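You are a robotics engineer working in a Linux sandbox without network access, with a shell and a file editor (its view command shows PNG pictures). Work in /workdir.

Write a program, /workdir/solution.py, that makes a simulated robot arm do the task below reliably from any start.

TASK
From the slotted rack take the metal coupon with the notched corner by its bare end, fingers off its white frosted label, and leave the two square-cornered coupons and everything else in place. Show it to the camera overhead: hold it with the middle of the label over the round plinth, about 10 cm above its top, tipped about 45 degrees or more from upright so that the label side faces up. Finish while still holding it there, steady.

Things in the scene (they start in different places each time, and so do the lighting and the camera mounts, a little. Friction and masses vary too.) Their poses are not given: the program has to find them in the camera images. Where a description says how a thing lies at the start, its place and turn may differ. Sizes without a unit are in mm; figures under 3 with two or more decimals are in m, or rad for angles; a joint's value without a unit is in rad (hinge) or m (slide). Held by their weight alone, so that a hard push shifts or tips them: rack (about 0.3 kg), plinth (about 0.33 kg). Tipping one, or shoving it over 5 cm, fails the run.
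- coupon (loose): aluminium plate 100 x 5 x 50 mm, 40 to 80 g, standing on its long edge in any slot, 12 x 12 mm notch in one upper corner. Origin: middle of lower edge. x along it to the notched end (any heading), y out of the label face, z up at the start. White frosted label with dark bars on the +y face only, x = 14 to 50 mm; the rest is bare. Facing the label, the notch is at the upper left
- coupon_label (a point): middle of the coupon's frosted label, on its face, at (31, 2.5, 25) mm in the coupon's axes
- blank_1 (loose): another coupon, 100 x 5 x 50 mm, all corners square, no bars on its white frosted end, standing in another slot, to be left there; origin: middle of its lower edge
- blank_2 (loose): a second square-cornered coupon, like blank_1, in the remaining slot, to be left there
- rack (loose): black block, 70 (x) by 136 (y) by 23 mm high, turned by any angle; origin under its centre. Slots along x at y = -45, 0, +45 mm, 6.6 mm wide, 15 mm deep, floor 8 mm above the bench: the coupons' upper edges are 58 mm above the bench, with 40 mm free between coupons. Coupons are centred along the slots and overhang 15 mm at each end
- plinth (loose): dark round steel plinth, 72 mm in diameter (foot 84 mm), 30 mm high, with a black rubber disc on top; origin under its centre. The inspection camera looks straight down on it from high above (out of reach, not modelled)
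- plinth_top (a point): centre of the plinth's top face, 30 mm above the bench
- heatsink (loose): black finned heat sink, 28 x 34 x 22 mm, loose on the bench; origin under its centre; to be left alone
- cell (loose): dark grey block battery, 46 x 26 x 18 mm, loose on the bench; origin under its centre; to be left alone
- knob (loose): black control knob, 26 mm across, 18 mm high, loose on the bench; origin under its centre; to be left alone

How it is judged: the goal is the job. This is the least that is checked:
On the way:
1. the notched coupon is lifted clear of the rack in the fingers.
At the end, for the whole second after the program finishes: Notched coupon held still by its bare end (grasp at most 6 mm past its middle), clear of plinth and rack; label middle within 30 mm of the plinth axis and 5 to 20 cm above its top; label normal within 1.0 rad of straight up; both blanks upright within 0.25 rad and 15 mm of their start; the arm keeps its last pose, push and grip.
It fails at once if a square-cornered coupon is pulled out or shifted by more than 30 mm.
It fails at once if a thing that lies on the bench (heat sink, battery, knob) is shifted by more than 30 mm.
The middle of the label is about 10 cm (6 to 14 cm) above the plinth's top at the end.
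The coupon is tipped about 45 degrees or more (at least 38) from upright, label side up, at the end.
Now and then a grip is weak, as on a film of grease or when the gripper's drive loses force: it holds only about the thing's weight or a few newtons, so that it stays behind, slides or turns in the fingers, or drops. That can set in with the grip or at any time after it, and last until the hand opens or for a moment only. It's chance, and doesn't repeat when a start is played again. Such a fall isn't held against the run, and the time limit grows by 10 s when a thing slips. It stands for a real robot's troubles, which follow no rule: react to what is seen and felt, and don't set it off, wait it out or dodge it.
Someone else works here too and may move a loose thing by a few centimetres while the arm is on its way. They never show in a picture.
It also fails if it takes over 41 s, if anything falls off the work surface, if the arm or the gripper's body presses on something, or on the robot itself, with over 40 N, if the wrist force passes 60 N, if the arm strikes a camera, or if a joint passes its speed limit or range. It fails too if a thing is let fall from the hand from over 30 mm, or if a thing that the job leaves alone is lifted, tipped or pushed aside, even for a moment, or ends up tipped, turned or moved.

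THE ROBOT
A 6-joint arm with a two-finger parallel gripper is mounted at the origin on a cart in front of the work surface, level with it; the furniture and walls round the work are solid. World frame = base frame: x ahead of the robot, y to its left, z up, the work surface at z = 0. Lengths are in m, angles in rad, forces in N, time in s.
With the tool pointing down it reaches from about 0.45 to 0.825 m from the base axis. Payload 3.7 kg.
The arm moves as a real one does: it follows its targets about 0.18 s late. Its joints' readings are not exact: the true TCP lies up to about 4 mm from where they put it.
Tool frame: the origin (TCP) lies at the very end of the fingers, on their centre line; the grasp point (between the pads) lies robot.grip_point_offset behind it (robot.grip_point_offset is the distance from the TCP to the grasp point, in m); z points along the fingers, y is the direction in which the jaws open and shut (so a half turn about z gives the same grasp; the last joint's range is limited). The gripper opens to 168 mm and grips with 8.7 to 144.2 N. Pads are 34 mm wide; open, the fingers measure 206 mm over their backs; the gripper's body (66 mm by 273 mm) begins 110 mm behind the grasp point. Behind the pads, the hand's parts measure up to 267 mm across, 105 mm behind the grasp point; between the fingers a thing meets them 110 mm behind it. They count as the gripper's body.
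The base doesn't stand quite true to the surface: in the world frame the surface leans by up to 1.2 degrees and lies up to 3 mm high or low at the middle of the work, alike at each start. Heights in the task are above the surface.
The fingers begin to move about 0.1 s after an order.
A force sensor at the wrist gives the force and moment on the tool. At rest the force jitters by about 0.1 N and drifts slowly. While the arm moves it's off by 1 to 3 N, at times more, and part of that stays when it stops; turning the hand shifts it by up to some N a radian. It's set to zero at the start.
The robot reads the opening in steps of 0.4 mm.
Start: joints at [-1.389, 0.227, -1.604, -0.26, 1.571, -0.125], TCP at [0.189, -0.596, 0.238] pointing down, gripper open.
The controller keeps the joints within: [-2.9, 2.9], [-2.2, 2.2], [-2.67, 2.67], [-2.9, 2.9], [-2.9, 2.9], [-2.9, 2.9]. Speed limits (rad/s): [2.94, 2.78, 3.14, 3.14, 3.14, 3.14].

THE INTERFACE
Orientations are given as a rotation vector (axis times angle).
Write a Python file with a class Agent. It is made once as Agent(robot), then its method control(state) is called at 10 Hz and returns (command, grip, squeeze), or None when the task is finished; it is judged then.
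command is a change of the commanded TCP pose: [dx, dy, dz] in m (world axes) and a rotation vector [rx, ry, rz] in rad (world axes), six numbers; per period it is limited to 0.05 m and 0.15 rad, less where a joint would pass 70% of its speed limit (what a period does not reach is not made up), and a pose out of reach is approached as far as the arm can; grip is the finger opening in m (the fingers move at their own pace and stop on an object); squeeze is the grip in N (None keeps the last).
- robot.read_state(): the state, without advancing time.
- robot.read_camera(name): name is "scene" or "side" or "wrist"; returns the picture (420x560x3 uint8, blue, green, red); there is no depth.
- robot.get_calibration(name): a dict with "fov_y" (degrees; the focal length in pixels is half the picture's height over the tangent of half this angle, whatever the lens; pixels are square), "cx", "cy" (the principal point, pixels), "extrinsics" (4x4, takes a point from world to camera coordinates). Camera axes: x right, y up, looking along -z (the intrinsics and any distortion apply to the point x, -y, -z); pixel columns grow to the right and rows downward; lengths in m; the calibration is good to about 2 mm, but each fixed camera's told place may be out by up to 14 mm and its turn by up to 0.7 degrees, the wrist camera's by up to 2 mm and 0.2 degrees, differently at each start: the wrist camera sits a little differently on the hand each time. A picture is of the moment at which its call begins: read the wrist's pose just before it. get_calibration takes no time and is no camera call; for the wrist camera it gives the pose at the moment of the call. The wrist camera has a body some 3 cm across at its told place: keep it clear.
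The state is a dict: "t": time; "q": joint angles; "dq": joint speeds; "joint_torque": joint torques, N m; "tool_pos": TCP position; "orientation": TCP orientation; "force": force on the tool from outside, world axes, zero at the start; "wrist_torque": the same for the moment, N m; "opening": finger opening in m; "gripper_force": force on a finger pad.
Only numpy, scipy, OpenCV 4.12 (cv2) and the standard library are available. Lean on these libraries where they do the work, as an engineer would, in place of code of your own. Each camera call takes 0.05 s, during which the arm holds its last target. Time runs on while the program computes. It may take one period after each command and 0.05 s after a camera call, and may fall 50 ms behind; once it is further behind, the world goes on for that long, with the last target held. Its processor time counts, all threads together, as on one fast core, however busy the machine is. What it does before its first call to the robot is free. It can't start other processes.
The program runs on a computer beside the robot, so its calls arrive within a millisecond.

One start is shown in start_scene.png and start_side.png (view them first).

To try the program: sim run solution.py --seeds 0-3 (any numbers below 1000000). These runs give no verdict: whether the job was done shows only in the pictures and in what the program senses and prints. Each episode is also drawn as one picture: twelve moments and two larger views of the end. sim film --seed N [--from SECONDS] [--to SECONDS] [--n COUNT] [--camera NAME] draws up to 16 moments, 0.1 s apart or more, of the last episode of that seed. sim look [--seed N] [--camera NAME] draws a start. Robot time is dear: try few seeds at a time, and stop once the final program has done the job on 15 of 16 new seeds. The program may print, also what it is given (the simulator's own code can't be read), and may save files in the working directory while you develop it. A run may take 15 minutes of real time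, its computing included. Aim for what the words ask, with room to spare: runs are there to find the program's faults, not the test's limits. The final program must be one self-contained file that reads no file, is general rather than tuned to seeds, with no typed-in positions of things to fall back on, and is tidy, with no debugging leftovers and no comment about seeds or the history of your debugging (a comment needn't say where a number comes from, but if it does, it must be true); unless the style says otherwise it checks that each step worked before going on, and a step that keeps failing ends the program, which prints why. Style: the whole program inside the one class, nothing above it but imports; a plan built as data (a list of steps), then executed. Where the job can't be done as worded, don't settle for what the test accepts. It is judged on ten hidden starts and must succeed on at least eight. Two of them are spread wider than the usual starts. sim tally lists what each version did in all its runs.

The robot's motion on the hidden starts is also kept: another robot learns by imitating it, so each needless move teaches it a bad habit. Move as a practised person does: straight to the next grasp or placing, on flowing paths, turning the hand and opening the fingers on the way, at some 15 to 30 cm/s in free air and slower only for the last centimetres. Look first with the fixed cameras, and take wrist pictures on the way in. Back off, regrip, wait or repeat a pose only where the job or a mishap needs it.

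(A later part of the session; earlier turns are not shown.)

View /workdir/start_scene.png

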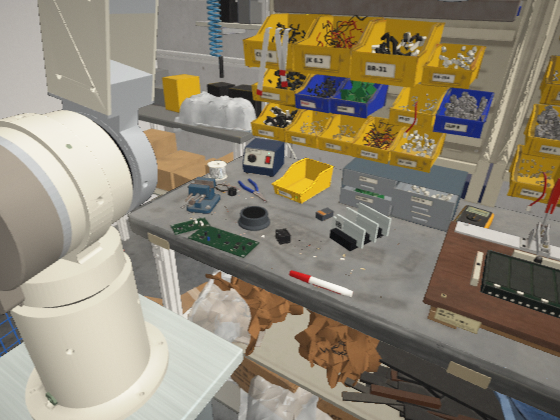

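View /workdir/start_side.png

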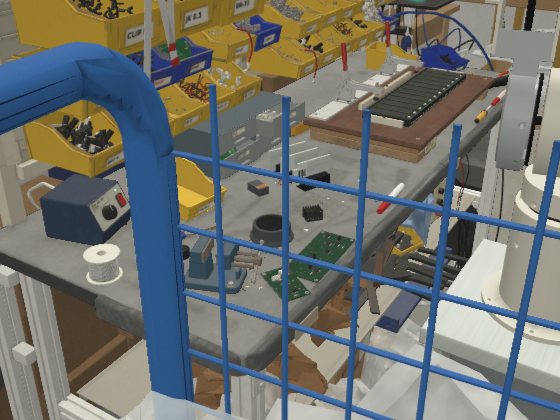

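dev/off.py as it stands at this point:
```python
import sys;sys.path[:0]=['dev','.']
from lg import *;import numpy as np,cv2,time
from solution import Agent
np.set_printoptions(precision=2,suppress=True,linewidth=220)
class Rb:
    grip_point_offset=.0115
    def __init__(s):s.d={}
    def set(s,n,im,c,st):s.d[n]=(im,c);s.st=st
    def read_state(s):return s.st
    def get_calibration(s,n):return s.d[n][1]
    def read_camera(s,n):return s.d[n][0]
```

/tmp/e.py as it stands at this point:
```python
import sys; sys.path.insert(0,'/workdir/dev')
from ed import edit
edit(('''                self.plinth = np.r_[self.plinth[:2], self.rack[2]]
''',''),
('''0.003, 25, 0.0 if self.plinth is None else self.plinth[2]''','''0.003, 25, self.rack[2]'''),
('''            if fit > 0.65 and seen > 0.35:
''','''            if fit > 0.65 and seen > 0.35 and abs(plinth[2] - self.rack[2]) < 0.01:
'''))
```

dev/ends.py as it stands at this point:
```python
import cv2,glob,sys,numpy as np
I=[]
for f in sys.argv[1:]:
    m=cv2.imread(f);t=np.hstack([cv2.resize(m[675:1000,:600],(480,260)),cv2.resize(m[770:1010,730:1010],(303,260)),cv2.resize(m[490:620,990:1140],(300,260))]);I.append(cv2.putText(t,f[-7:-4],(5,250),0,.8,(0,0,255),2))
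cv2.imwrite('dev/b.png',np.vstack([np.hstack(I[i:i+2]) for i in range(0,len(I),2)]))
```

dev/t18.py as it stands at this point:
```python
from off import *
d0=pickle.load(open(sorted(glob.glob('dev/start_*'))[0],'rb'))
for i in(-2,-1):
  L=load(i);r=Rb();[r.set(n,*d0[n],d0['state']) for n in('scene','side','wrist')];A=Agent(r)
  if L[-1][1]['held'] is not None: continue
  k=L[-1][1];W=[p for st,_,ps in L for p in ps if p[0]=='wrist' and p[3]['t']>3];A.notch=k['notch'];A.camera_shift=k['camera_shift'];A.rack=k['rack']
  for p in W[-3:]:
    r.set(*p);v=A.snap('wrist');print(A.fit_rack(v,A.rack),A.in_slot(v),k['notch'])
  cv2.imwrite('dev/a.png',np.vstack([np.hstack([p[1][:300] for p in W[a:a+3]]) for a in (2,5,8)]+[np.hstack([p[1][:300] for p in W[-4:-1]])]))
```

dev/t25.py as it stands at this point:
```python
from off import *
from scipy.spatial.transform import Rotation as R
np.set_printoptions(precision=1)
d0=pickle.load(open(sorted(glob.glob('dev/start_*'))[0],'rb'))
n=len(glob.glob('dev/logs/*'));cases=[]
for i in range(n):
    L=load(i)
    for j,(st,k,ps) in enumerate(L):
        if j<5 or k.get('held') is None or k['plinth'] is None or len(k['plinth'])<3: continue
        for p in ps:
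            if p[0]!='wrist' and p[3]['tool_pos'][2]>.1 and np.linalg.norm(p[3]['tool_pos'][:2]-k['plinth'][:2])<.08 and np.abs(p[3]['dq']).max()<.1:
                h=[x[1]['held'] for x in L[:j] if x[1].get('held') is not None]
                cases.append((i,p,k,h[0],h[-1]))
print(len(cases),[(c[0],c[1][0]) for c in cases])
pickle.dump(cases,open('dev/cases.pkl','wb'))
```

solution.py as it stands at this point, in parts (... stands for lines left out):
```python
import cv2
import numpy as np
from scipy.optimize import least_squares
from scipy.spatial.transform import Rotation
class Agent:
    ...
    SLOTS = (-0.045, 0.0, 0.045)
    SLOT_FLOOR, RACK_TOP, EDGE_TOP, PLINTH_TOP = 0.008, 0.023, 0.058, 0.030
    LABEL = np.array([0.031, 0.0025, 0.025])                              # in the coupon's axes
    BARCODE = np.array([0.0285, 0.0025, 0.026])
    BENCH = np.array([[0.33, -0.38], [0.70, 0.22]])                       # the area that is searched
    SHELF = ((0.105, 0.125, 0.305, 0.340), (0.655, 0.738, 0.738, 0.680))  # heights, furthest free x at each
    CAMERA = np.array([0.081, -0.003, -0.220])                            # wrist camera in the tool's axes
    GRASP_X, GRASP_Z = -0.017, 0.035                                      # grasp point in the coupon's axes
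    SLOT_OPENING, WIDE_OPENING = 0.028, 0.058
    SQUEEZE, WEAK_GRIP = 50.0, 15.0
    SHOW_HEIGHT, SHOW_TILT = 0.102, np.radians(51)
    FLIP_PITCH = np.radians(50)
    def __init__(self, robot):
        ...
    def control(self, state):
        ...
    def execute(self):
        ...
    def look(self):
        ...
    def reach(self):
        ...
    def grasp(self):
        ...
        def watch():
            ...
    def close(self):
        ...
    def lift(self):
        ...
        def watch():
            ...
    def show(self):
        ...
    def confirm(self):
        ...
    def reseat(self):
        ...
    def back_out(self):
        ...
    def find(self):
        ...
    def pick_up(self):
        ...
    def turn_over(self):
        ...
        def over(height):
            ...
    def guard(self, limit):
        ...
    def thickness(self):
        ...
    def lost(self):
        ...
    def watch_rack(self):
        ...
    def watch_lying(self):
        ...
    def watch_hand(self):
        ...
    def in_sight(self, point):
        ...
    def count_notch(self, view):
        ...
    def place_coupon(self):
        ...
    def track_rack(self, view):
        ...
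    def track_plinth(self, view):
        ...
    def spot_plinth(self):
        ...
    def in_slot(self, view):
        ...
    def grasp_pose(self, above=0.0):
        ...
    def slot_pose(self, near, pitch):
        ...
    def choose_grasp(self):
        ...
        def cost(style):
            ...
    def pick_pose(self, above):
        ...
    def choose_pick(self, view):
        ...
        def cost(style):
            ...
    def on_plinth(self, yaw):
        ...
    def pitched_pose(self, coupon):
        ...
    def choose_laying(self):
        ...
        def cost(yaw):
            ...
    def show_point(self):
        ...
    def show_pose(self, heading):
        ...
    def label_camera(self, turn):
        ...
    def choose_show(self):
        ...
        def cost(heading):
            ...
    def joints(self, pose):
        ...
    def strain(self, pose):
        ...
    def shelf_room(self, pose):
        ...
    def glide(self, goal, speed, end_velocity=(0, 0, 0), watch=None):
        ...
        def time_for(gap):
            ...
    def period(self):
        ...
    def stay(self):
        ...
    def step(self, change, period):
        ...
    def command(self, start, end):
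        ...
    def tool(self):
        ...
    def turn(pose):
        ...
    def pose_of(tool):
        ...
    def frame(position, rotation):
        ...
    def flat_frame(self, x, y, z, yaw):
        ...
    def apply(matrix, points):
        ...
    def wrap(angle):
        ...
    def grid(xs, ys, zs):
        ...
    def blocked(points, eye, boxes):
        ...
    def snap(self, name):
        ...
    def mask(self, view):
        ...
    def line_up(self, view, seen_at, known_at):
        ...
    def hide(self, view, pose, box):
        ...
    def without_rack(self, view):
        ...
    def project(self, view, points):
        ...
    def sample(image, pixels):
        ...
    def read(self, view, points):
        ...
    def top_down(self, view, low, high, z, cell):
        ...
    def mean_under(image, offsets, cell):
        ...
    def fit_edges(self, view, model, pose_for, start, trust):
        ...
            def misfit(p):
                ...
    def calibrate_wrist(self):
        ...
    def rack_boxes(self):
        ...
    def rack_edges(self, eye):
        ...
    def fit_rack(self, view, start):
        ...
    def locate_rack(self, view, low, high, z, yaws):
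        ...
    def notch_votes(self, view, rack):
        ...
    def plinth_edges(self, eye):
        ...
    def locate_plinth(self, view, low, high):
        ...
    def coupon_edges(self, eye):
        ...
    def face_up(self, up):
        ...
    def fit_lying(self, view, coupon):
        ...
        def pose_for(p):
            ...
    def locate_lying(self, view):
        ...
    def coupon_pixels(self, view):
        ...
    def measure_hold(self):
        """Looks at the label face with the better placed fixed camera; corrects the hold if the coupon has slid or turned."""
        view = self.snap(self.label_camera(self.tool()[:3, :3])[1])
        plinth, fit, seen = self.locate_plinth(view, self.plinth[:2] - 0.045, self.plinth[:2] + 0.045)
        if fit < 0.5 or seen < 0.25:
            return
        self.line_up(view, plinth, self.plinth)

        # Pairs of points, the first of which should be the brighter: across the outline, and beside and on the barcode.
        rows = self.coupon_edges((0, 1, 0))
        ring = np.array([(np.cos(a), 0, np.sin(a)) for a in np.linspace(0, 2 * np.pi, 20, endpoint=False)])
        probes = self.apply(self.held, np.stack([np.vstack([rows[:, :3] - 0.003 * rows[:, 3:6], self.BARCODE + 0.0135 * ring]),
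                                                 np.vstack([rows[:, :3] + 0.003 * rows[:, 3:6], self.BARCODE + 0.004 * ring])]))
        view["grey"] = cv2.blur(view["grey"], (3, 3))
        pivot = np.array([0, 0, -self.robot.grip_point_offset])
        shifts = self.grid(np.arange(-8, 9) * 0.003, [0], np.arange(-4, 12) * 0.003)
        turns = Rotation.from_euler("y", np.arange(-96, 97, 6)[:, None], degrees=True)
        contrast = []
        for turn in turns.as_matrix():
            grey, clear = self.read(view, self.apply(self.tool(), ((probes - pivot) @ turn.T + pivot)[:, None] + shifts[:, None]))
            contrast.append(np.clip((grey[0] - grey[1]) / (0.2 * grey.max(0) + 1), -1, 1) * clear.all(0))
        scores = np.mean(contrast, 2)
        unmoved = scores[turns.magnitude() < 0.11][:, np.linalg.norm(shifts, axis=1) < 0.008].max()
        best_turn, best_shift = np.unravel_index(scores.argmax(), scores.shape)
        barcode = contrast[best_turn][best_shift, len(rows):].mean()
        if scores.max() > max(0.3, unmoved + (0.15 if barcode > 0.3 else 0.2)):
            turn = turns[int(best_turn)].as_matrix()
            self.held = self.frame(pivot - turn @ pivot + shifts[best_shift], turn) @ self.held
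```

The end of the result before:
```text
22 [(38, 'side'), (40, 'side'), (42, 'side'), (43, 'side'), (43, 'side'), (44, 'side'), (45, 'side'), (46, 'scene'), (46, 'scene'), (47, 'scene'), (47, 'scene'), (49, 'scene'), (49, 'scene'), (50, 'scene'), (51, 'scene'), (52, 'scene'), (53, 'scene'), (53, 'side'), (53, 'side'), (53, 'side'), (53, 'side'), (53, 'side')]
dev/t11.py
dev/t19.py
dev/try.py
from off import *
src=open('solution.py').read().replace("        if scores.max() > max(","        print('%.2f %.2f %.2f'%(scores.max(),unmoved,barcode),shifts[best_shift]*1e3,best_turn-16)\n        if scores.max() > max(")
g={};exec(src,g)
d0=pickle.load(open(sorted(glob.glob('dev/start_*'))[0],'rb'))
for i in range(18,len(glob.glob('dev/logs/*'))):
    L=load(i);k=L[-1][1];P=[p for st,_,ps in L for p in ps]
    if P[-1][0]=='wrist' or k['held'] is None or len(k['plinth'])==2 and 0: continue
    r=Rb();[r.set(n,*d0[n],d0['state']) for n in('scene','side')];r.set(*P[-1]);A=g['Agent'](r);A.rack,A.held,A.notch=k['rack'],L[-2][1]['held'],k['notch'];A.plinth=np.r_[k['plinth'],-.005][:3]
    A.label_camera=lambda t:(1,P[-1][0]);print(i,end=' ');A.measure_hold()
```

```bash
cd /workdir && cat > dev/t26.py <<'E'
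from off import *
from scipy.spatial.transform import Rotation as R
d0=pickle.load(open(sorted(glob.glob('dev/start_*'))[0],'rb'))
cases=[c[:4] for c in pickle.load(open('dev/cases.pkl','rb'))]
for i in range(18,38):
    L=load(i)
    if len(L)<5: continue
    k=dict(L[-1][1]);P=[p for st,_,ps in L for p in ps]
    if P[-1][0]=='wrist' or k['held'] is None: continue
    k['plinth']=np.r_[k['plinth'],-.005][:3];cases.append((i,P[-1],k,L[-2][1]['held']))
src=open('solution.py').read()
src=src.replace("        contrast = []\n","        contrast = [];RAW=[]\n").replace("            contrast.append(","            RAW.append((grey.astype('f2'),clear.all(0)));contrast.append(").replace("        scores = np.mean(contrast, 2)\n","        self.out=(np.array([r[0] for r in RAW]),np.array([r[1] for r in RAW]),shifts,turns.as_matrix(),turns.magnitude(),pivot);return\n")
src=src.replace("        self.line_up(view, plinth, self.plinth)\n","        self.line_up(view, plinth, self.plinth);self.fence(view)\n")
g={};exec(src,g);rng=np.random.default_rng(0);res=[]
for i,p,k,h in cases:
  for rep in range(10):
    r=Rb();[r.set(n,*d0[n],d0['state']) for n in('scene','side')];r.set(*p);A=g['Agent'](r);A.rack,A.notch,A.plinth=k['rack'],k['notch'],k['plinth']
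    A.label_camera=lambda t:(1,p[0]);slip=rep>=6;piv=np.array([0,0,-.0115])
    T=R.from_euler('y',rng.choice([-1,1])*rng.uniform(25,80)*slip,degrees=True).as_matrix()
    A.held=np.linalg.inv(A.frame(piv-T@piv+slip*np.array([rng.uniform(-.008,.008),0,rng.uniform(0,.015)]),T))@h
    def fence(v):
        if rep in(0,6,7) or p[0]!='side' and rep>3: return
        c=A.project(v,A.apply(A.tool()@h,A.LABEL))+rng.uniform(-15,15,2)
        for d in((0,1),(1,.3))[:1+rep%2]: cv2.line(v['clear'],np.int32(c-200*np.array(d)),np.int32(c+200*np.array(d)),0,9)
    A.fence=fence;A.out=None;A.measure_hold()
    if A.out: res.append((i,p[0],rep,slip,A.held,h,A.out))
print(len(cases),len(res));pickle.dump(res,open('/tmp/res.pkl','wb'))
E
python3 dev/t26.py; cat > dev/t27.py <<'E'
import pickle,numpy as np
res=pickle.load(open('/tmp/res.pkl','rb'));LAB=np.array([.031,.0025,.025,1]);N=44
def old(grey,clear,near):
    c=np.clip((grey[:,0]-grey[:,1])/(.2*grey.max(1)+1),-1,1)*clear;s=c.mean(2);b=np.unravel_index(s.argmax(),s.shape)
    return b if s.max()>max(.3,s[near].max()+(.15 if c[b][N:].mean()>.3 else .2)) else None
def norm(k,m,floor,bright=0):
  def f(grey,clear,near):
    c=np.clip((grey[:,0]-grey[:,1])/(.2*grey.max(1)+1),-1,1)
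    if bright: 
        white=np.percentile(grey[:,0][clear][::50],97); c=np.where(c>0,c*np.clip((grey[:,0]/white-bright)/.15,0,1),c)
    c=c*clear;s=c.sum(2)/(clear.sum(2)*(1-k)+k*clear.shape[2]);b=np.unravel_index(s.argmax(),s.shape)
    return b if s.max()>max(floor,s[near].max()+m) else None
  return f
rules={'old':old}
for k,m,fl,br in [(1,.15,.3,.55),(1,.15,.25,.65),(.5,.15,.35,0),(.5,.2,.35,0),(.3,.2,.4,0),(.5,.15,.3,.55),(.5,.15,.3,.65),(.5,.2,.3,.55),(.3,.15,.35,.55),(.3,.2,.35,.55)]: rules[(k,m,fl,br)]=norm(k,m,fl,br)
out={n:[] for n in rules}
for i,cam,rep,slip,held,h,(grey,clear,shifts,T,mag,piv) in res:
    grey=grey.astype('f4');near=(mag<.11)[:,None]&(np.linalg.norm(shifts,axis=1)<.008)
    for n,f in rules.items():
        b=f(grey,clear,near);p=(held@LAB)[:3];e0=np.linalg.norm(p-(h@LAB)[:3])
        if b is not None: p=T[b[0]]@(p-piv)+piv+shifts[b[1]]
        out[n].append((slip,np.linalg.norm(p-(h@LAB)[:3]),e0,i))
for n,o in out.items():
    o=np.array(o);s=o[:,0]>0
    print(n,'false %d/%d'%((o[~s,1]>.012).sum(),(~s).sum()),sorted(set(o[~s][o[~s,1]>.012,3].astype(int).tolist())),'| fixed %d missed %d wrong %d'%((o[s,1]<.014).sum(),(np.abs(o[s,1]-o[s,2])<1e-6).sum(),((o[s,1]>.014)&(np.abs(o[s,1]-o[s,2])>1e-6)).sum()))
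E
python3 dev/t27.py
```

```text
32 320
old false 31/192 [20, 22, 36, 38, 42, 43, 44, 47, 52, 53] | fixed 85 missed 14 wrong 29
(1, 0.15, 0.3, 0.55) false 10/192 [36, 38, 43, 52] | fixed 87 missed 27 wrong 15
(1, 0.15, 0.25, 0.65) false 12/192 [36, 38, 43, 53] | fixed 90 missed 24 wrong 15
(0.5, 0.15, 0.35, 0) false 33/192 [20, 27, 36, 38, 42, 43, 44, 52, 53] | fixed 90 missed 9 wrong 30
(0.5, 0.2, 0.35, 0) false 26/192 [27, 36, 38, 42, 43, 44, 53] | fixed 87 missed 14 wrong 29
(0.3, 0.2, 0.4, 0) false 28/192 [27, 36, 38, 42, 43, 44, 53] | fixed 93 missed 9 wrong 28
(0.5, 0.15, 0.3, 0.55) false 18/192 [36, 38, 42, 43, 53] | fixed 94 missed 15 wrong 20
(0.5, 0.15, 0.3, 0.65) false 16/192 [36, 38, 42, 43, 53] | fixed 94 missed 17 wrong 18
(0.5, 0.2, 0.3, 0.55) false 14/192 [36, 38, 42, 43, 53] | fixed 94 missed 17 wrong 19
(0.3, 0.15, 0.35, 0.55) false 20/192 [27, 36, 38, 42, 43, 53] | fixed 100 missed 9 wrong 20
(0.3, 0.2, 0.35, 0.55) false 18/192 [27, 36, 38, 42, 43, 53] | fixed 99 missed 12 wrong 19
```

```bash
cd /workdir && cat > dev/t28.py <<'E'
import pickle,numpy as np,itertools
res=pickle.load(open('/tmp/res.pkl','rb'));LAB=np.array([.031,.0025,.025,1]);N=44
F=[]
for i,cam,rep,slip,held,h,(grey,clear,shifts,T,mag,piv) in res:
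    grey=grey.astype('f4');near=(mag<.11)[:,None]&(np.linalg.norm(shifts,axis=1)<.008)
    c=np.clip((grey[:,0]-grey[:,1])/(.2*grey.max(1)+1),-1,1)
    white=np.percentile(grey[:,0][clear],97); c=np.minimum(c,np.clip((grey[:,0]/white-.55)/.15,0,1))*clear
    s=c.mean(2);b=np.unravel_index(s.argmax(),s.shape)
    un=(c.sum(2)/(clear.sum(2)+5))[near].max()
    p=(held@LAB)[:3];p=T[b[0]]@(p-piv)+piv+shifts[b[1]];e=np.linalg.norm(p-(h@LAB)[:3])
    F.append((slip,e,s.max(),s[near].max(),un,c[b][N:].mean(),c[b][:N].mean(),i,rep))
F=np.array(F);np.set_printoptions(precision=2,suppress=True,linewidth=150)
sl=F[:,0]>0;bad=F[:,1]>.014
print(F[~sl&bad&(F[:,2]>F[:,3]+.12)&(F[:,2]>.25)])
for fl,m,u,bc in itertools.product((.3,.35),(.15,.2),(.35,.45,1),(-1,.25)):
    t=(F[:,2]>np.maximum(fl,F[:,3]+m))&(F[:,4]<u)&(F[:,5]>bc)
    print(fl,m,u,bc,'false',(t&~sl&bad).sum(),'fixed',(t&sl&~bad).sum(),'wrong',(t&sl&bad).sum(),'of',sl.sum(), '| clean fixed',(t&sl&~bad&(F[:,8]<8)).sum(),'of',(sl&(F[:,8]<8)).sum())
E
python3 dev/t28.py
```

```text
[[ 0.    0.04  0.38  0.17  0.22  0.89  0.15 38.    0.  ]
 [ 0.    0.05  0.25  0.08  0.33  0.4   0.19 38.    1.  ]
 [ 0.    0.04  0.38  0.08  0.32  0.95  0.13 38.    4.  ]
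 [ 0.    0.02  0.61  0.34  0.6   0.8   0.52 43.    0.  ]
 [ 0.    0.02  0.53  0.3   0.59  0.85  0.39 43.    4.  ]
 [ 0.    0.02  0.28  0.12  0.45  0.2   0.32 43.    5.  ]
 [ 0.    0.02  0.46  0.16  0.44  0.5   0.45 43.    0.  ]
 [ 0.    0.02  0.4   0.16  0.53  0.5   0.36 43.    2.  ]
 [ 0.    0.02  0.37  0.14  0.5   0.5   0.31 43.    4.  ]
 [ 0.    0.02  0.38  0.13  0.45  0.45  0.35 43.    5.  ]
 [ 0.    0.06  0.35  0.18  0.66  0.85  0.12 52.    3.  ]
 [ 0.    0.07  0.25  0.08  0.5   0.68  0.06 53.    5.  ]
 [ 0.    0.07  0.29  0.03  0.29  0.8   0.06 53.    3.  ]
 [ 0.    0.03  0.33  0.04  0.1   0.77  0.12 36.    2.  ]]
0.3 0.15 0.35 -1 false 3 fixed 63 wrong 13 of 128 | clean fixed 36 of 64
0.3 0.15 0.35 0.25 false 3 fixed 62 wrong 13 of 128 | clean fixed 36 of 64
0.3 0.15 0.45 -1 false 5 fixed 77 wrong 14 of 128 | clean fixed 42 of 64
0.3 0.15 0.45 0.25 false 5 fixed 76 wrong 14 of 128 | clean fixed 42 of 64
0.3 0.15 1 -1 false 10 fixed 86 wrong 15 of 128 | clean fixed 48 of 64
0.3 0.15 1 0.25 false 10 fixed 85 wrong 15 of 128 | clean fixed 48 of 64
0.3 0.2 0.35 -1 false 3 fixed 62 wrong 13 of 128 | clean fixed 35 of 64
0.3 0.2 0.35 0.25 false 3 fixed 61 wrong 13 of 128 | clean fixed 35 of 64
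0.3 0.2 0.45 -1 false 5 fixed 75 wrong 14 of 128 | clean fixed 40 of 64
0.3 0.2 0.45 0.25 false 5 fixed 74 wrong 14 of 128 | clean fixed 40 of 64
0.3 0.2 1 -1 false 9 fixed 81 wrong 15 of 128 | clean fixed 45 of 64
0.3 0.2 1 0.25 false 9 fixed 80 wrong 15 of 128 | clean fixed 45 of 64
0.35 0.15 0.35 -1 false 2 fixed 63 wrong 10 of 128 | clean fixed 36 of 64
0.35 0.15 0.35 0.25 false 2 fixed 62 wrong 10 of 128 | clean fixed 36 of 64
0.35 0.15 0.45 -1 false 4 fixed 76 wrong 10 of 128 | clean fixed 42 of 64
0.35 0.15 0.45 0.25 false 4 fixed 75 wrong 10 of 128 | clean fixed 42 of 64
0.35 0.15 1 -1 false 8 fixed 85 wrong 11 of 128 | clean fixed 48 of 64
0.35 0.15 1 0.25 false 8 fixed 84 wrong 11 of 128 | clean fixed 48 of 64
0.35 0.2 0.35 -1 false 2 fixed 62 wrong 10 of 128 | clean fixed 35 of 64
0.35 0.2 0.35 0.25 false 2 fixed 61 wrong 10 of 128 | clean fixed 35 of 64
0.35 0.2 0.45 -1 false 4 fixed 74 wrong 10 of 128 | clean fixed 40 of 64
0.35 0.2 0.45 0.25 false 4 fixed 73 wrong 10 of 128 | clean fixed 40 of 64
0.35 0.2 1 -1 false 8 fixed 80 wrong 11 of 128 | clean fixed 45 of 64
0.35 0.2 1 0.25 false 8 fixed 79 wrong 11 of 128 | clean fixed 45 of 64
```

```bash
cd /workdir && sed -i '/^for fl,m/,$d' dev/t28.py && cat >> dev/t28.py <<'E'
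ok=F[:,7]!=43
for fl,m,ol in itertools.product((.25,.3,.35),(.15,),(0,.2,.25,.3)):
    t=(F[:,2]>np.maximum(fl,F[:,3]+m))&(F[:,6]>ol)&ok
    print(fl,m,ol,'false',(t&~sl&bad).sum(),'fixed',(t&sl&~bad).sum(),'wrong',(t&sl&bad).sum(),'of',(sl&ok).sum(), '| clean fixed',(t&sl&~bad&(F[:,8]<8)).sum(),'of',(sl&ok&(F[:,8]<8)).sum())
print(F[sl&(F[:,8]<8)&ok&(bad|(F[:,6]<.25))])
E
python3 dev/t28.py | tail -30
```

```text
 [ 0.    0.02  0.53  0.3   0.59  0.85  0.39 43.    4.  ]
 [ 0.    0.02  0.28  0.12  0.45  0.2   0.32 43.    5.  ]
 [ 0.    0.02  0.46  0.16  0.44  0.5   0.45 43.    0.  ]
 [ 0.    0.02  0.4   0.16  0.53  0.5   0.36 43.    2.  ]
 [ 0.    0.02  0.37  0.14  0.5   0.5   0.31 43.    4.  ]
 [ 0.    0.02  0.38  0.13  0.45  0.45  0.35 43.    5.  ]
 [ 0.    0.06  0.35  0.18  0.66  0.85  0.12 52.    3.  ]
 [ 0.    0.07  0.25  0.08  0.5   0.68  0.06 53.    5.  ]
 [ 0.    0.07  0.29  0.03  0.29  0.8   0.06 53.    3.  ]
 [ 0.    0.03  0.33  0.04  0.1   0.77  0.12 36.    2.  ]]
0.25 0.15 0 false 7 fixed 87 wrong 10 of 120 | clean fixed 48 of 60
0.25 0.15 0.2 false 0 fixed 85 wrong 1 of 120 | clean fixed 48 of 60
0.25 0.15 0.25 false 0 fixed 85 wrong 1 of 120 | clean fixed 48 of 60
0.25 0.15 0.3 false 0 fixed 78 wrong 1 of 120 | clean fixed 48 of 60
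0.3 0.15 0 false 4 fixed 86 wrong 8 of 120 | clean fixed 48 of 60
0.3 0.15 0.2 false 0 fixed 84 wrong 1 of 120 | clean fixed 48 of 60
0.3 0.15 0.25 false 0 fixed 84 wrong 1 of 120 | clean fixed 48 of 60
0.3 0.15 0.3 false 0 fixed 77 wrong 1 of 120 | clean fixed 48 of 60
0.35 0.15 0 false 2 fixed 85 wrong 4 of 120 | clean fixed 48 of 60
0.35 0.15 0.2 false 0 fixed 84 wrong 0 of 120 | clean fixed 48 of 60
0.35 0.15 0.25 false 0 fixed 84 wrong 0 of 120 | clean fixed 48 of 60
0.35 0.15 0.3 false 0 fixed 77 wrong 0 of 120 | clean fixed 48 of 60
[[ 1.    0.04  0.39  0.03  0.04  0.93  0.15 38.    6.  ]
 [ 1.    0.04  0.38  0.06  0.12  0.92  0.13 38.    7.  ]
 [ 1.    0.    0.31  0.2   0.36  0.5   0.23 45.    7.  ]
 [ 1.    0.1   0.24  0.08  0.32  0.55  0.1  53.    6.  ]
 [ 1.    0.11  0.32  0.04  0.28  0.82  0.1  53.    7.  ]
 [ 1.    0.    0.16  0.03  0.11  0.05  0.21 53.    6.  ]
 [ 1.    0.    0.14 -0.   -0.01  0.1   0.16 53.    6.  ]
 [ 1.    0.    0.14  0.02  0.13  0.15  0.14 53.    7.  ]]
```

```bash
cd /workdir && cat > /tmp/e.py <<'E'
s=open('/workdir/solution.py').read()
a=s.index("        contrast = []\n")
s=s[:a]+'''        grey, clear = map(np.array, zip(*(
            self.read(view, self.apply(self.tool(), ((probes - pivot) @ turn.T + pivot)[:, None] + shifts[:, None]))
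            for turn in turns.as_matrix())))
        # Dark things on the grey bench give contrast too, so it counts only where the brighter point is near white.
        white = np.clip((grey[:, 0] / (np.percentile(grey[:, 0, ::7], 97) + 1) - 0.55) / 0.15, 0, 1)
        contrast = np.clip((grey[:, 0] - grey[:, 1]) / (0.2 * grey.max(1) + 1), -1, white) * clear.all(1)
        scores = contrast.mean(2)
        unmoved = scores[turns.magnitude() < 0.11][:, np.linalg.norm(shifts, axis=1) < 0.008].max()
        best_turn, best_shift = np.unravel_index(scores.argmax(), scores.shape)
        outline = contrast[best_turn, best_shift, :len(rows)].mean()
        if scores.max() > max(0.3, unmoved + 0.15) and outline > 0.24:
            turn = turns[int(best_turn)].as_matrix()
            self.held = self.frame(pivot - turn @ pivot + shifts[best_shift], turn) @ self.held
'''
open('/workdir/solution.py','w').write(s)
E
python3 /tmp/e.py; cat > dev/t29.py <<'E'
from off import *
from scipy.spatial.transform import Rotation as R
np.set_printoptions(precision=1)
d0=pickle.load(open(sorted(glob.glob('dev/start_*'))[0],'rb'));rng=np.random.default_rng(1);ims=[]
for i,p,k,h,h1 in pickle.load(open('dev/cases.pkl','rb')):
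  o=[]
  for slip in (0,1,1,1):
    r=Rb();[r.set(n,*d0[n],d0['state']) for n in('scene','side')];r.set(*p);A=Agent(r);A.rack,A.notch,A.plinth=k['rack'],k['notch'],k['plinth']
    A.label_camera=lambda t:(1,p[0]);piv=np.array([0,0,-.0115])
    T=R.from_euler('y',rng.choice([-1,1])*rng.uniform(25,80)*slip,degrees=True).as_matrix()
    A.held=np.linalg.inv(A.frame(piv-T@piv+slip*np.array([0,0,rng.uniform(0,.015)]),T))@h
    t=time.time();A.measure_hold();t=time.time()-t;o.append(np.linalg.norm(A.apply(A.held,A.LABEL)-A.apply(h,A.LABEL))*1e3)
    if i in(38,43) and not slip:
        v=A.snap(p[0]);pl,f,s=A.locate_plinth(v,A.plinth[:2]-.045,A.plinth[:2]+.045);A.line_up(v,pl,A.plinth)
        c=A.project(v,A.state['tool_pos']-[0,0,.02]).round()-50
        im=cv2.resize(p[1][int(c[1]):int(c[1])+100,int(c[0]):int(c[0])+100],None,fx=5,fy=5,interpolation=cv2.INTER_CUBIC)
        for hh,col in((h,(0,0,255)),(A.held,(0,255,255))):
          for q in A.project(v,A.apply(A.tool()@hh,A.coupon_edges((0,1,0))[:,:3])): cv2.circle(im,np.int32((q-c+.5)*5),2,col,-1)
        ims.append(im)
  print(i,p[0],np.array(o),'%.0fms'%(t*1e3))
cv2.imwrite('dev/a.png',np.hstack(ims))
E
python3 dev/t29.py
```

View /workdir/dev/a.png

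```text
38 side [ 0.  56.6 50.6 45.5] 84ms
40 side [0.  3.4 6.  4.9] 83ms
42 side [ 0.  13.4 13.2 14.4] 82ms
43 side [18.2 19.4 18.9 19.7] 81ms
43 side [20.4 21.  20.7 20.5] 85ms
44 side [0.  2.3 1.  2.1] 75ms
45 side [0.  3.6 0.1 2.8] 77ms
46 scene [0.  3.  3.6 4.1] 77ms
46 scene [0.  3.6 3.8 3. ] 76ms
47 scene [0.  6.  5.2 5.3] 73ms
47 scene [0.  6.  5.9 5.8] 79ms
49 scene [0.  6.1 6.7 3.5] 78ms
49 scene [0.  3.2 3.8 3.2] 81ms
50 scene [0.  5.5 4.4 5. ] 82ms
51 scene [0.  6.7 9.4 7.1] 76ms
52 scene [0.  7.5 7.  7. ] 81ms
53 scene [ 0.  56.8 24.9 43.5] 81ms
53 side [ 0.  32.5 14.5 57.9] 75ms
53 side [0.  6.2 4.9 4.4] 73ms
53 side [ 0.  53.4 43.6 29.9] 77ms
53 side [0.  5.6 3.3 3.9] 78ms
53 side [ 0.  59.9 19.9 42.2] 77ms
```

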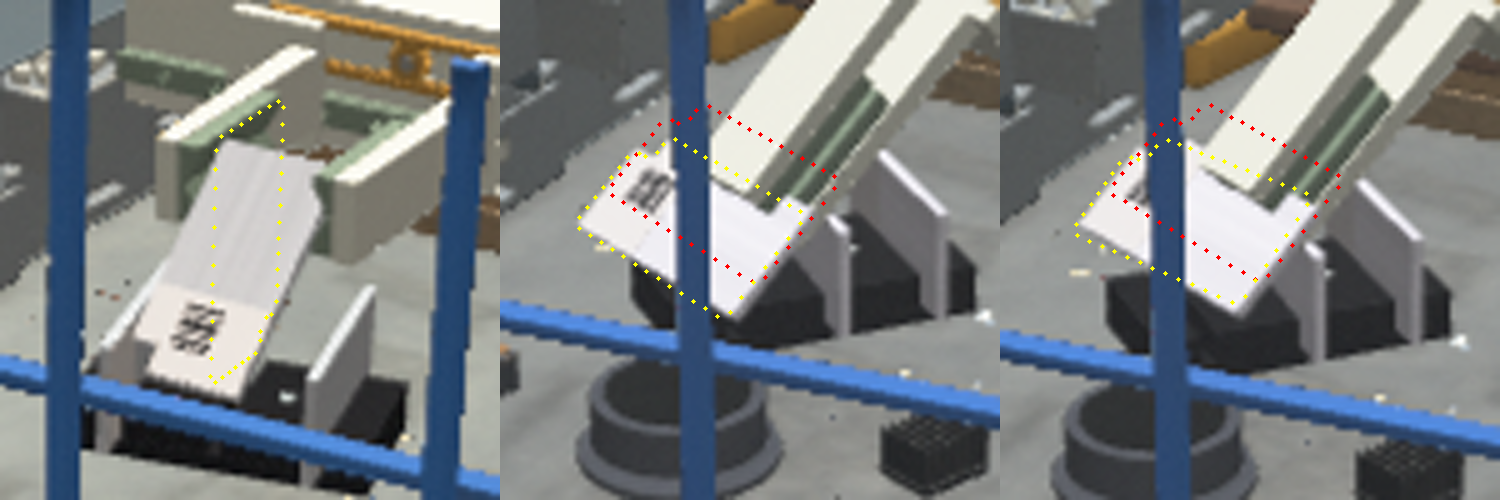

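```bash
cd /workdir && sim run solution.py --seeds 410,500-507 | sed 's/(forces smoothed.*limit)//' | grep -v -e printed: -e drawn; python3 dev/ends.py $(ls -t pics/film_*_50[0-7].png | head -8 | sort)
```

View /workdir/dev/b.png

```text
seed 410: ran (8.82 s, 0.07 s of it while the program computed)
  peaks : {'wrist_N': 2.65, 'joint_speed': 0.27}
    4.1 s, lift: grip weak
    The label is shown over the plinth.
seed 500: ran (7.87 s, 0.07 s of it while the program computed)
  peaks : {'wrist_N': 2.52, 'joint_speed': 0.3}; upsets: ['plinth was moved 22 mm at 2.9 s']
    The label is shown over the plinth.
seed 501: ran (8.62 s, 0.07 s of it while the program computed)
  peaks : {'wrist_N': 2.73, 'joint_speed': 0.43}
    The label is shown over the plinth.
seed 502: ran (7.17 s, 0.07 s of it while the program computed)
  peaks : {'wrist_N': 2.32, 'joint_speed': 0.4}; upsets: ['plinth was moved 20 mm at 2.3 s']
    The label is shown over the plinth.
seed 503: ran (8.97 s, 0.07 s of it while the program computed)
  peaks : {'wrist_N': 3.58, 'joint_speed': 0.28}
    4.2 s, lift: grip weak
    The label is shown over the plinth.
seed 504: ran (8.72 s, 0.07 s of it while the program computed)
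  peaks : {'wrist_N': 2.18, 'joint_speed': 0.42}
    The label is shown over the plinth.
seed 505: ran (7.22 s, 0.07 s of it while the program computed)
  peaks : {'wrist_N': 3.29, 'joint_speed': 0.36}
    The label is shown over the plinth.
seed 506: ran (8.26 s, 0.06 s of it while the program computed)
  peaks : {'wrist_N': 2.49, 'joint_speed': 0.28}; upsets: ['plinth was moved 34 mm at 5.5 s']
    The label is shown over the plinth.
seed 507: ran (7.32 s, 0.07 s of it while the program computed)
  peaks : {'wrist_N': 2.32, 'joint_speed': 0.28}
    The label is shown over the plinth.
9 run
```

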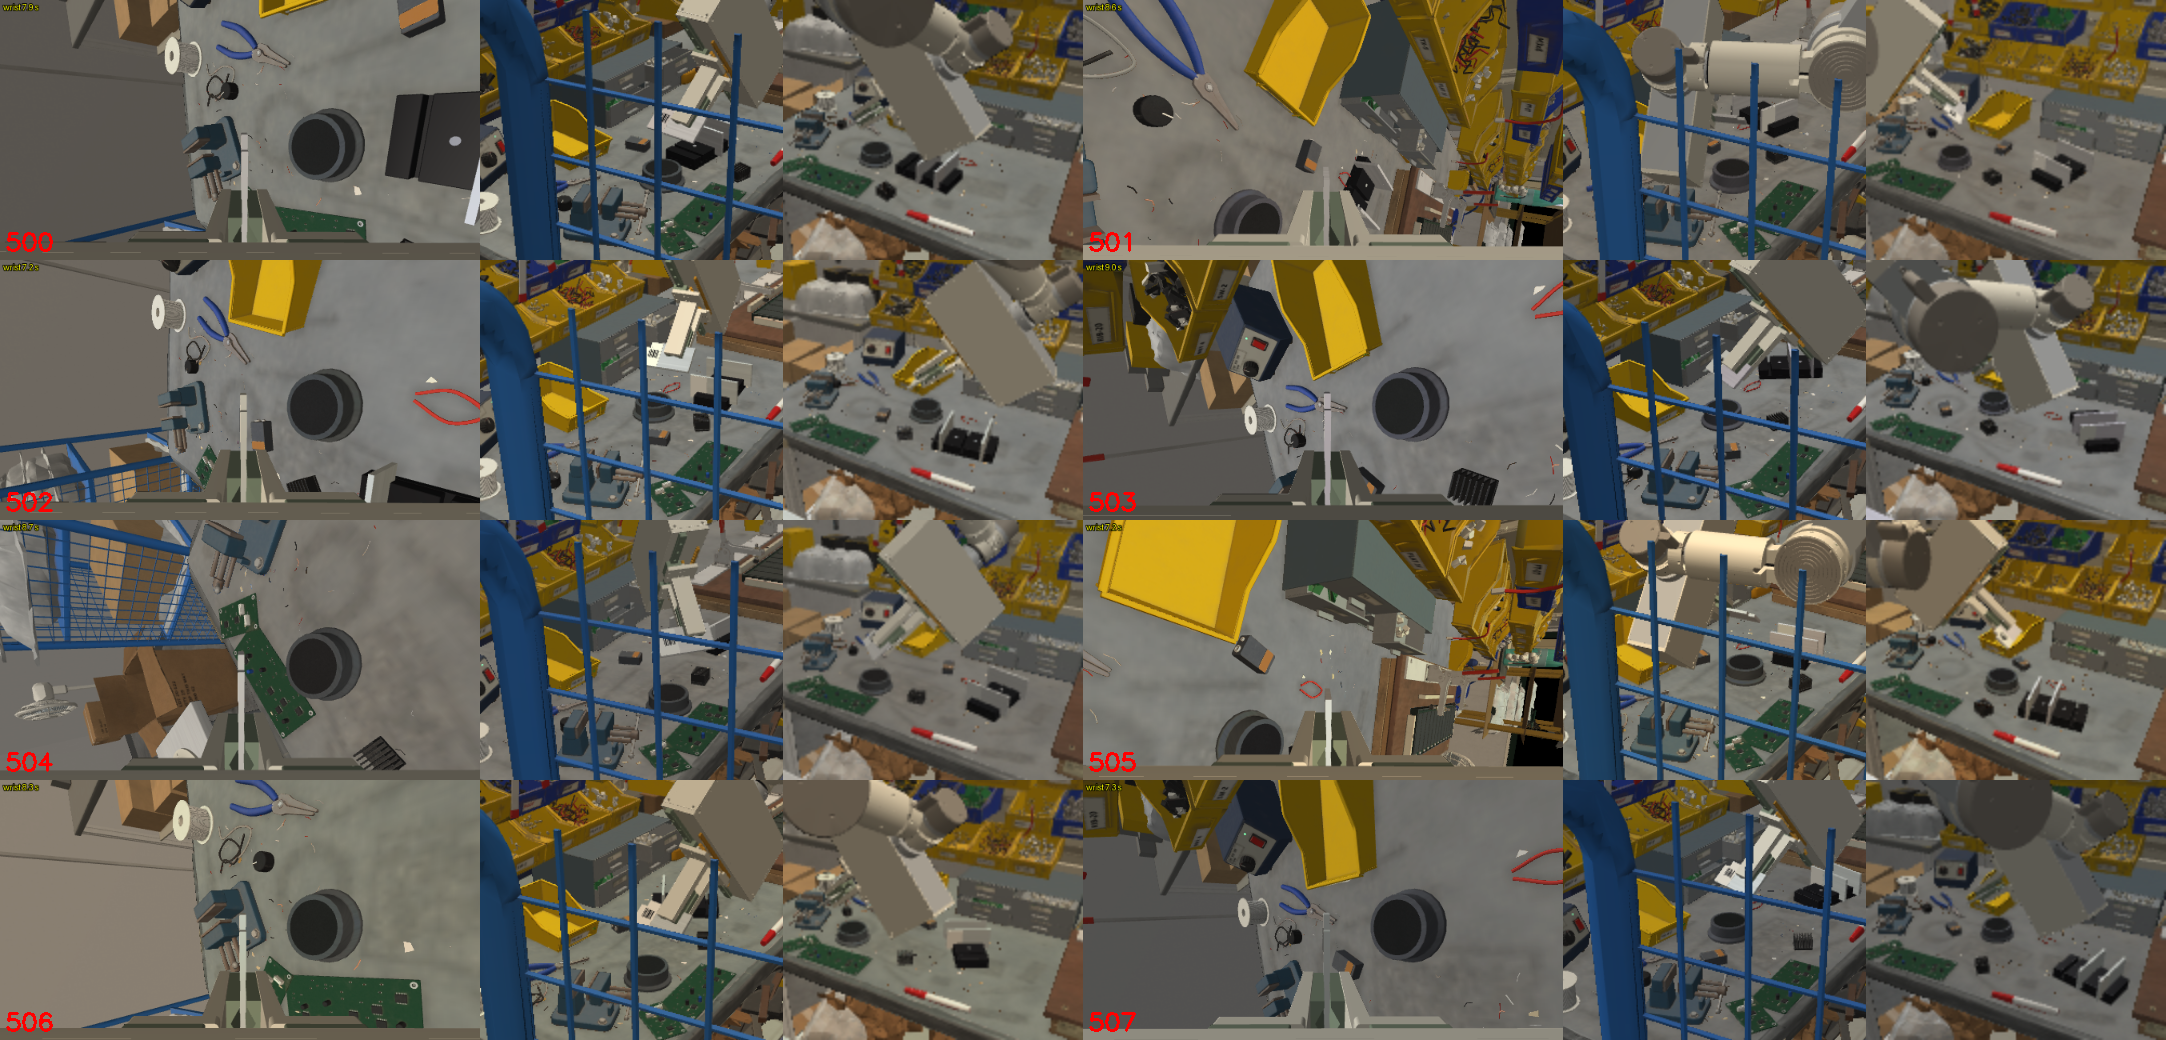

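```bash
cd /workdir && sim run solution.py --seeds 508-515 | sed 's/(forces smoothed.*limit)//' | grep -v -e printed: -e drawn; python3 dev/ends.py $(ls -t pics/film_*_5{08,09,10,11,12,13,14,15}.png | head -8 | sort); sim tally | tail -4; grep -n -i -e seed -e 'open(' -e 'print(' solution.py
```

View /workdir/dev/b.png

```text
seed 508: ran (7.87 s, 0.07 s of it while the program computed)
  peaks : {'wrist_N': 2.64, 'joint_speed': 0.41}; upsets: ['plinth was moved 34 mm at 3.0 s']
    The label is shown over the plinth.
seed 509: ran (8.27 s, 0.07 s of it while the program computed)
  peaks : {'wrist_N': 2.98, 'joint_speed': 0.29}
    The label is shown over the plinth.
seed 510: ran (7.67 s, 0.12 s of it while the program computed)
  peaks : {'wrist_N': 2.61, 'joint_speed': 0.31}
    The label is shown over the plinth.
seed 511: ran (8.92 s, 0.07 s of it while the program computed)
  peaks : {'wrist_N': 6.59, 'joint_speed': 0.4}
    4.5 s, lift: grip weak
    The label is shown over the plinth.
seed 512: ran (8.17 s, 0.07 s of it while the program computed)
  peaks : {'wrist_N': 3.7, 'joint_speed': 0.43}
    The label is shown over the plinth.
seed 513: ran (8.42 s, 0.07 s of it while the program computed)
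  peaks : {'wrist_N': 2.32, 'joint_speed': 0.18}; upsets: ['plinth was moved 31 mm at 5.6 s']
    The label is shown over the plinth.
seed 514: ran (7.52 s, 0.07 s of it while the program computed)
  peaks : {'wrist_N': 2.64, 'joint_speed': 0.28}
    The label is shown over the plinth.
seed 515: ran (7.42 s, 0.07 s of it while the program computed)
  peaks : {'wrist_N': 3.6, 'joint_speed': 0.28}
    The label is shown over the plinth.
8 run
version 23, dev/try.py: 3 runs, on seeds 301,306,312; peak wrist force 4 N, highest fall 0 mm, largest shift of a thing to be left alone 0 mm
version 24, solution.py: 16 runs, on seeds 400-415; peak wrist force 6 N, highest fall 0 mm, largest shift of a thing to be left alone 2 mm
version 25, dev/try.py: 2 runs, on seeds 409-410; peak wrist force 6 N, highest fall 0 mm, largest shift of a thing to be left alone 0 mm
version 26, solution.py as it stands: 17 runs, on seeds 410,500-515; peak wrist force 7 N, highest fall 2 mm, largest shift of a thing to be left alone 4 mm
99:            print(f"{self.state['t']:.1f} s, {name}: {complaint}")
102:                print(f"Giving up in step '{name}': {complaint}.")
105:        print("The label is shown over the plinth.")
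```

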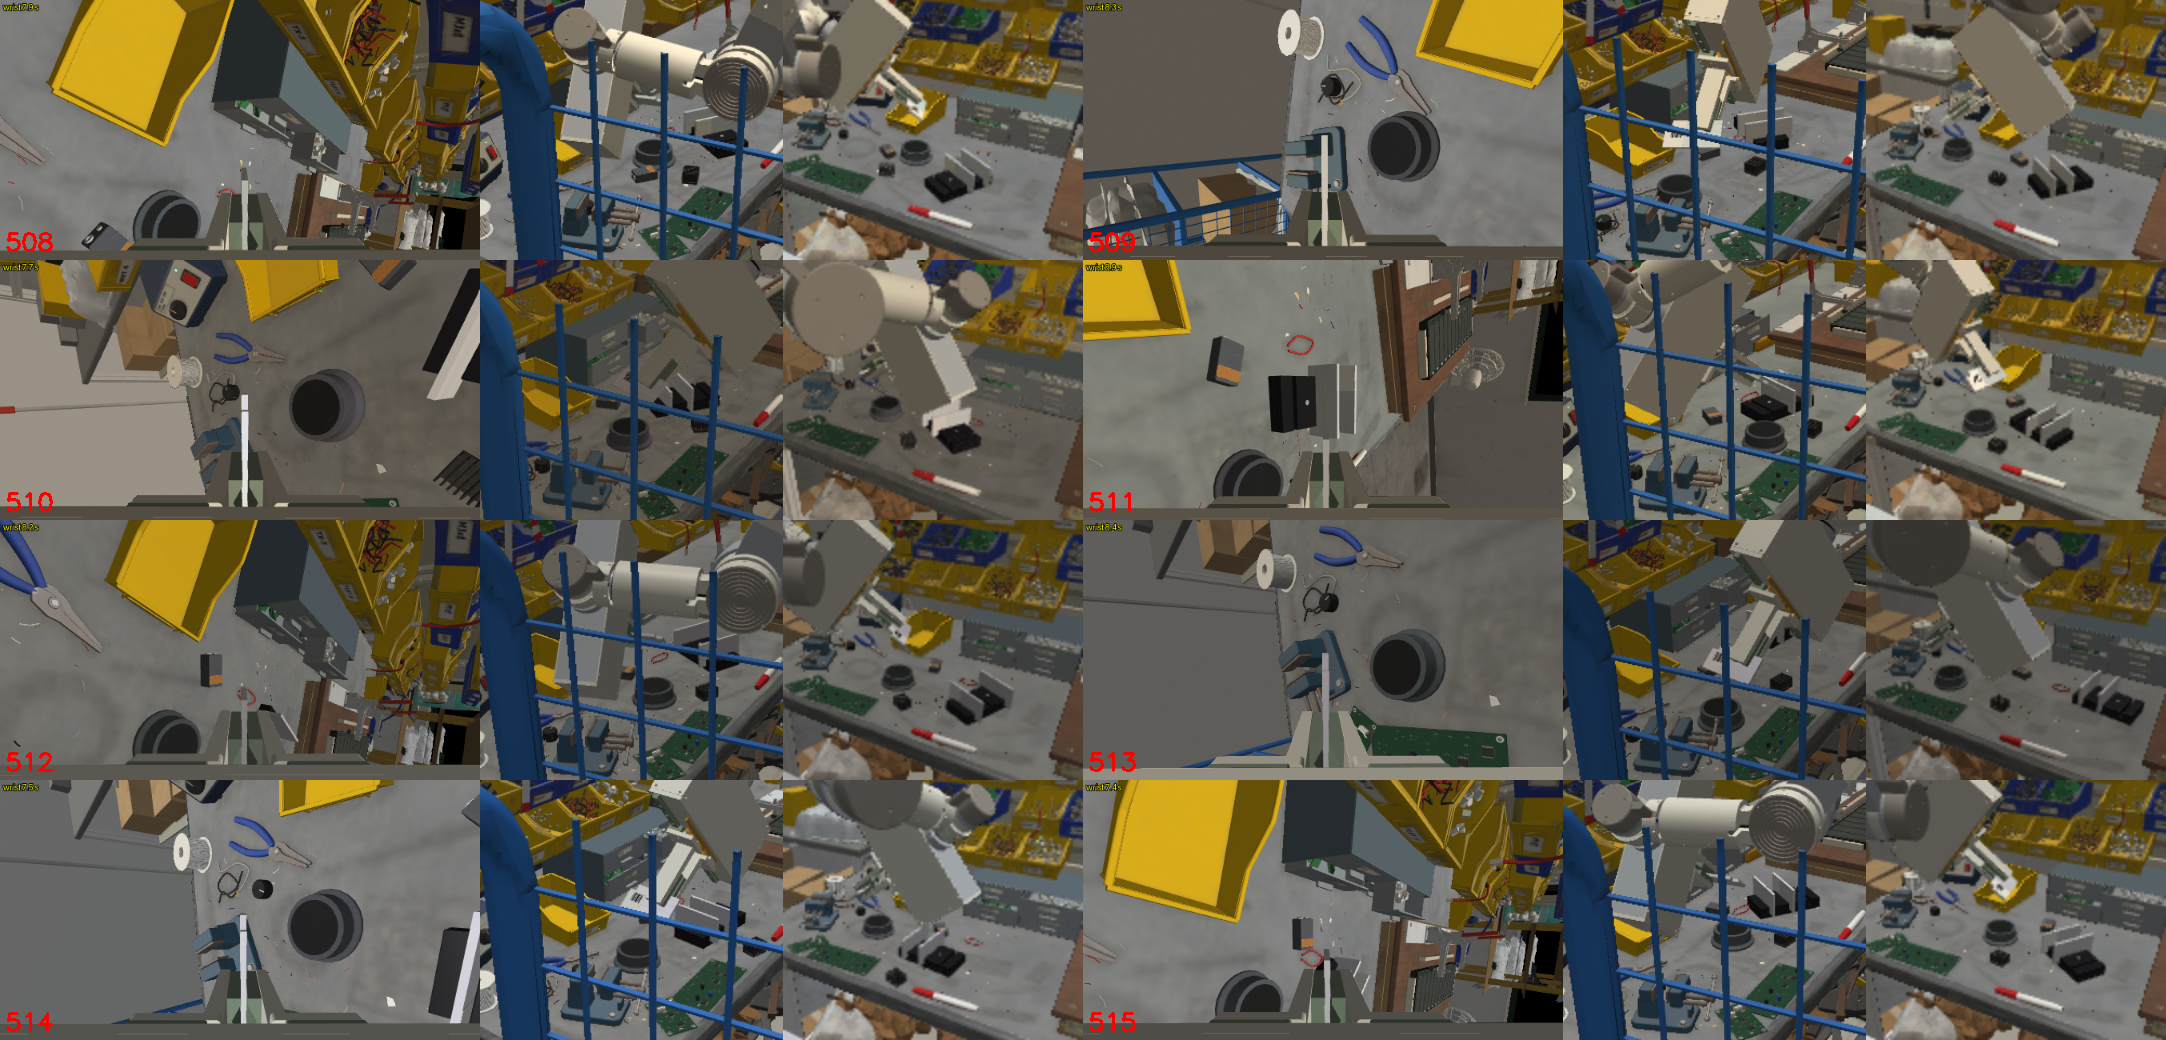

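```bash
cd /workdir && sim tally --help 2>&1 | head -12; sim film --seed 511 --from 3.9 --to 6.2 --n 16 --camera wrist
```

```text
usage: sim tally [-h] [program]

positional arguments:
  program

options:
  -h, --help  show this help message and exit
picture: /workdir/pics/part_1_511.png
```

View /workdir/pics/part_1_511.png

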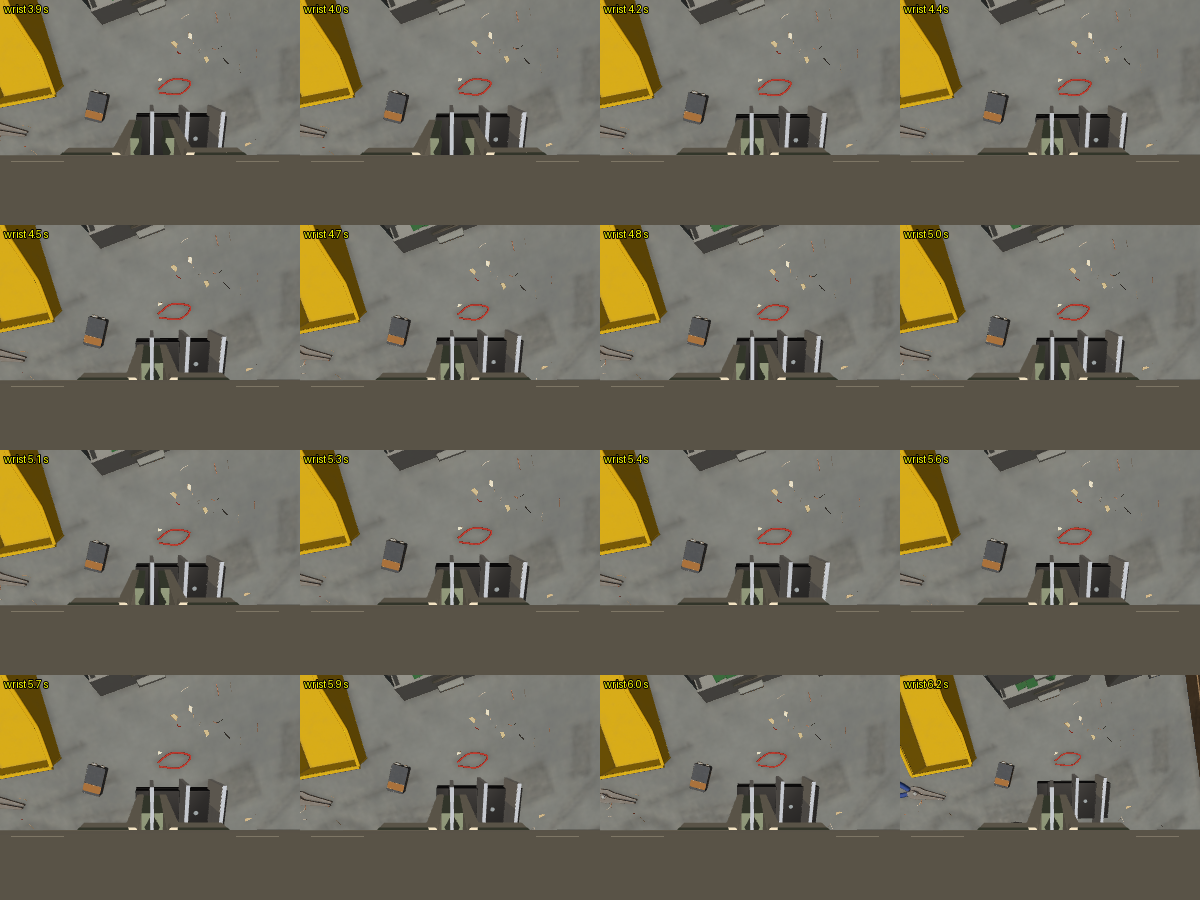

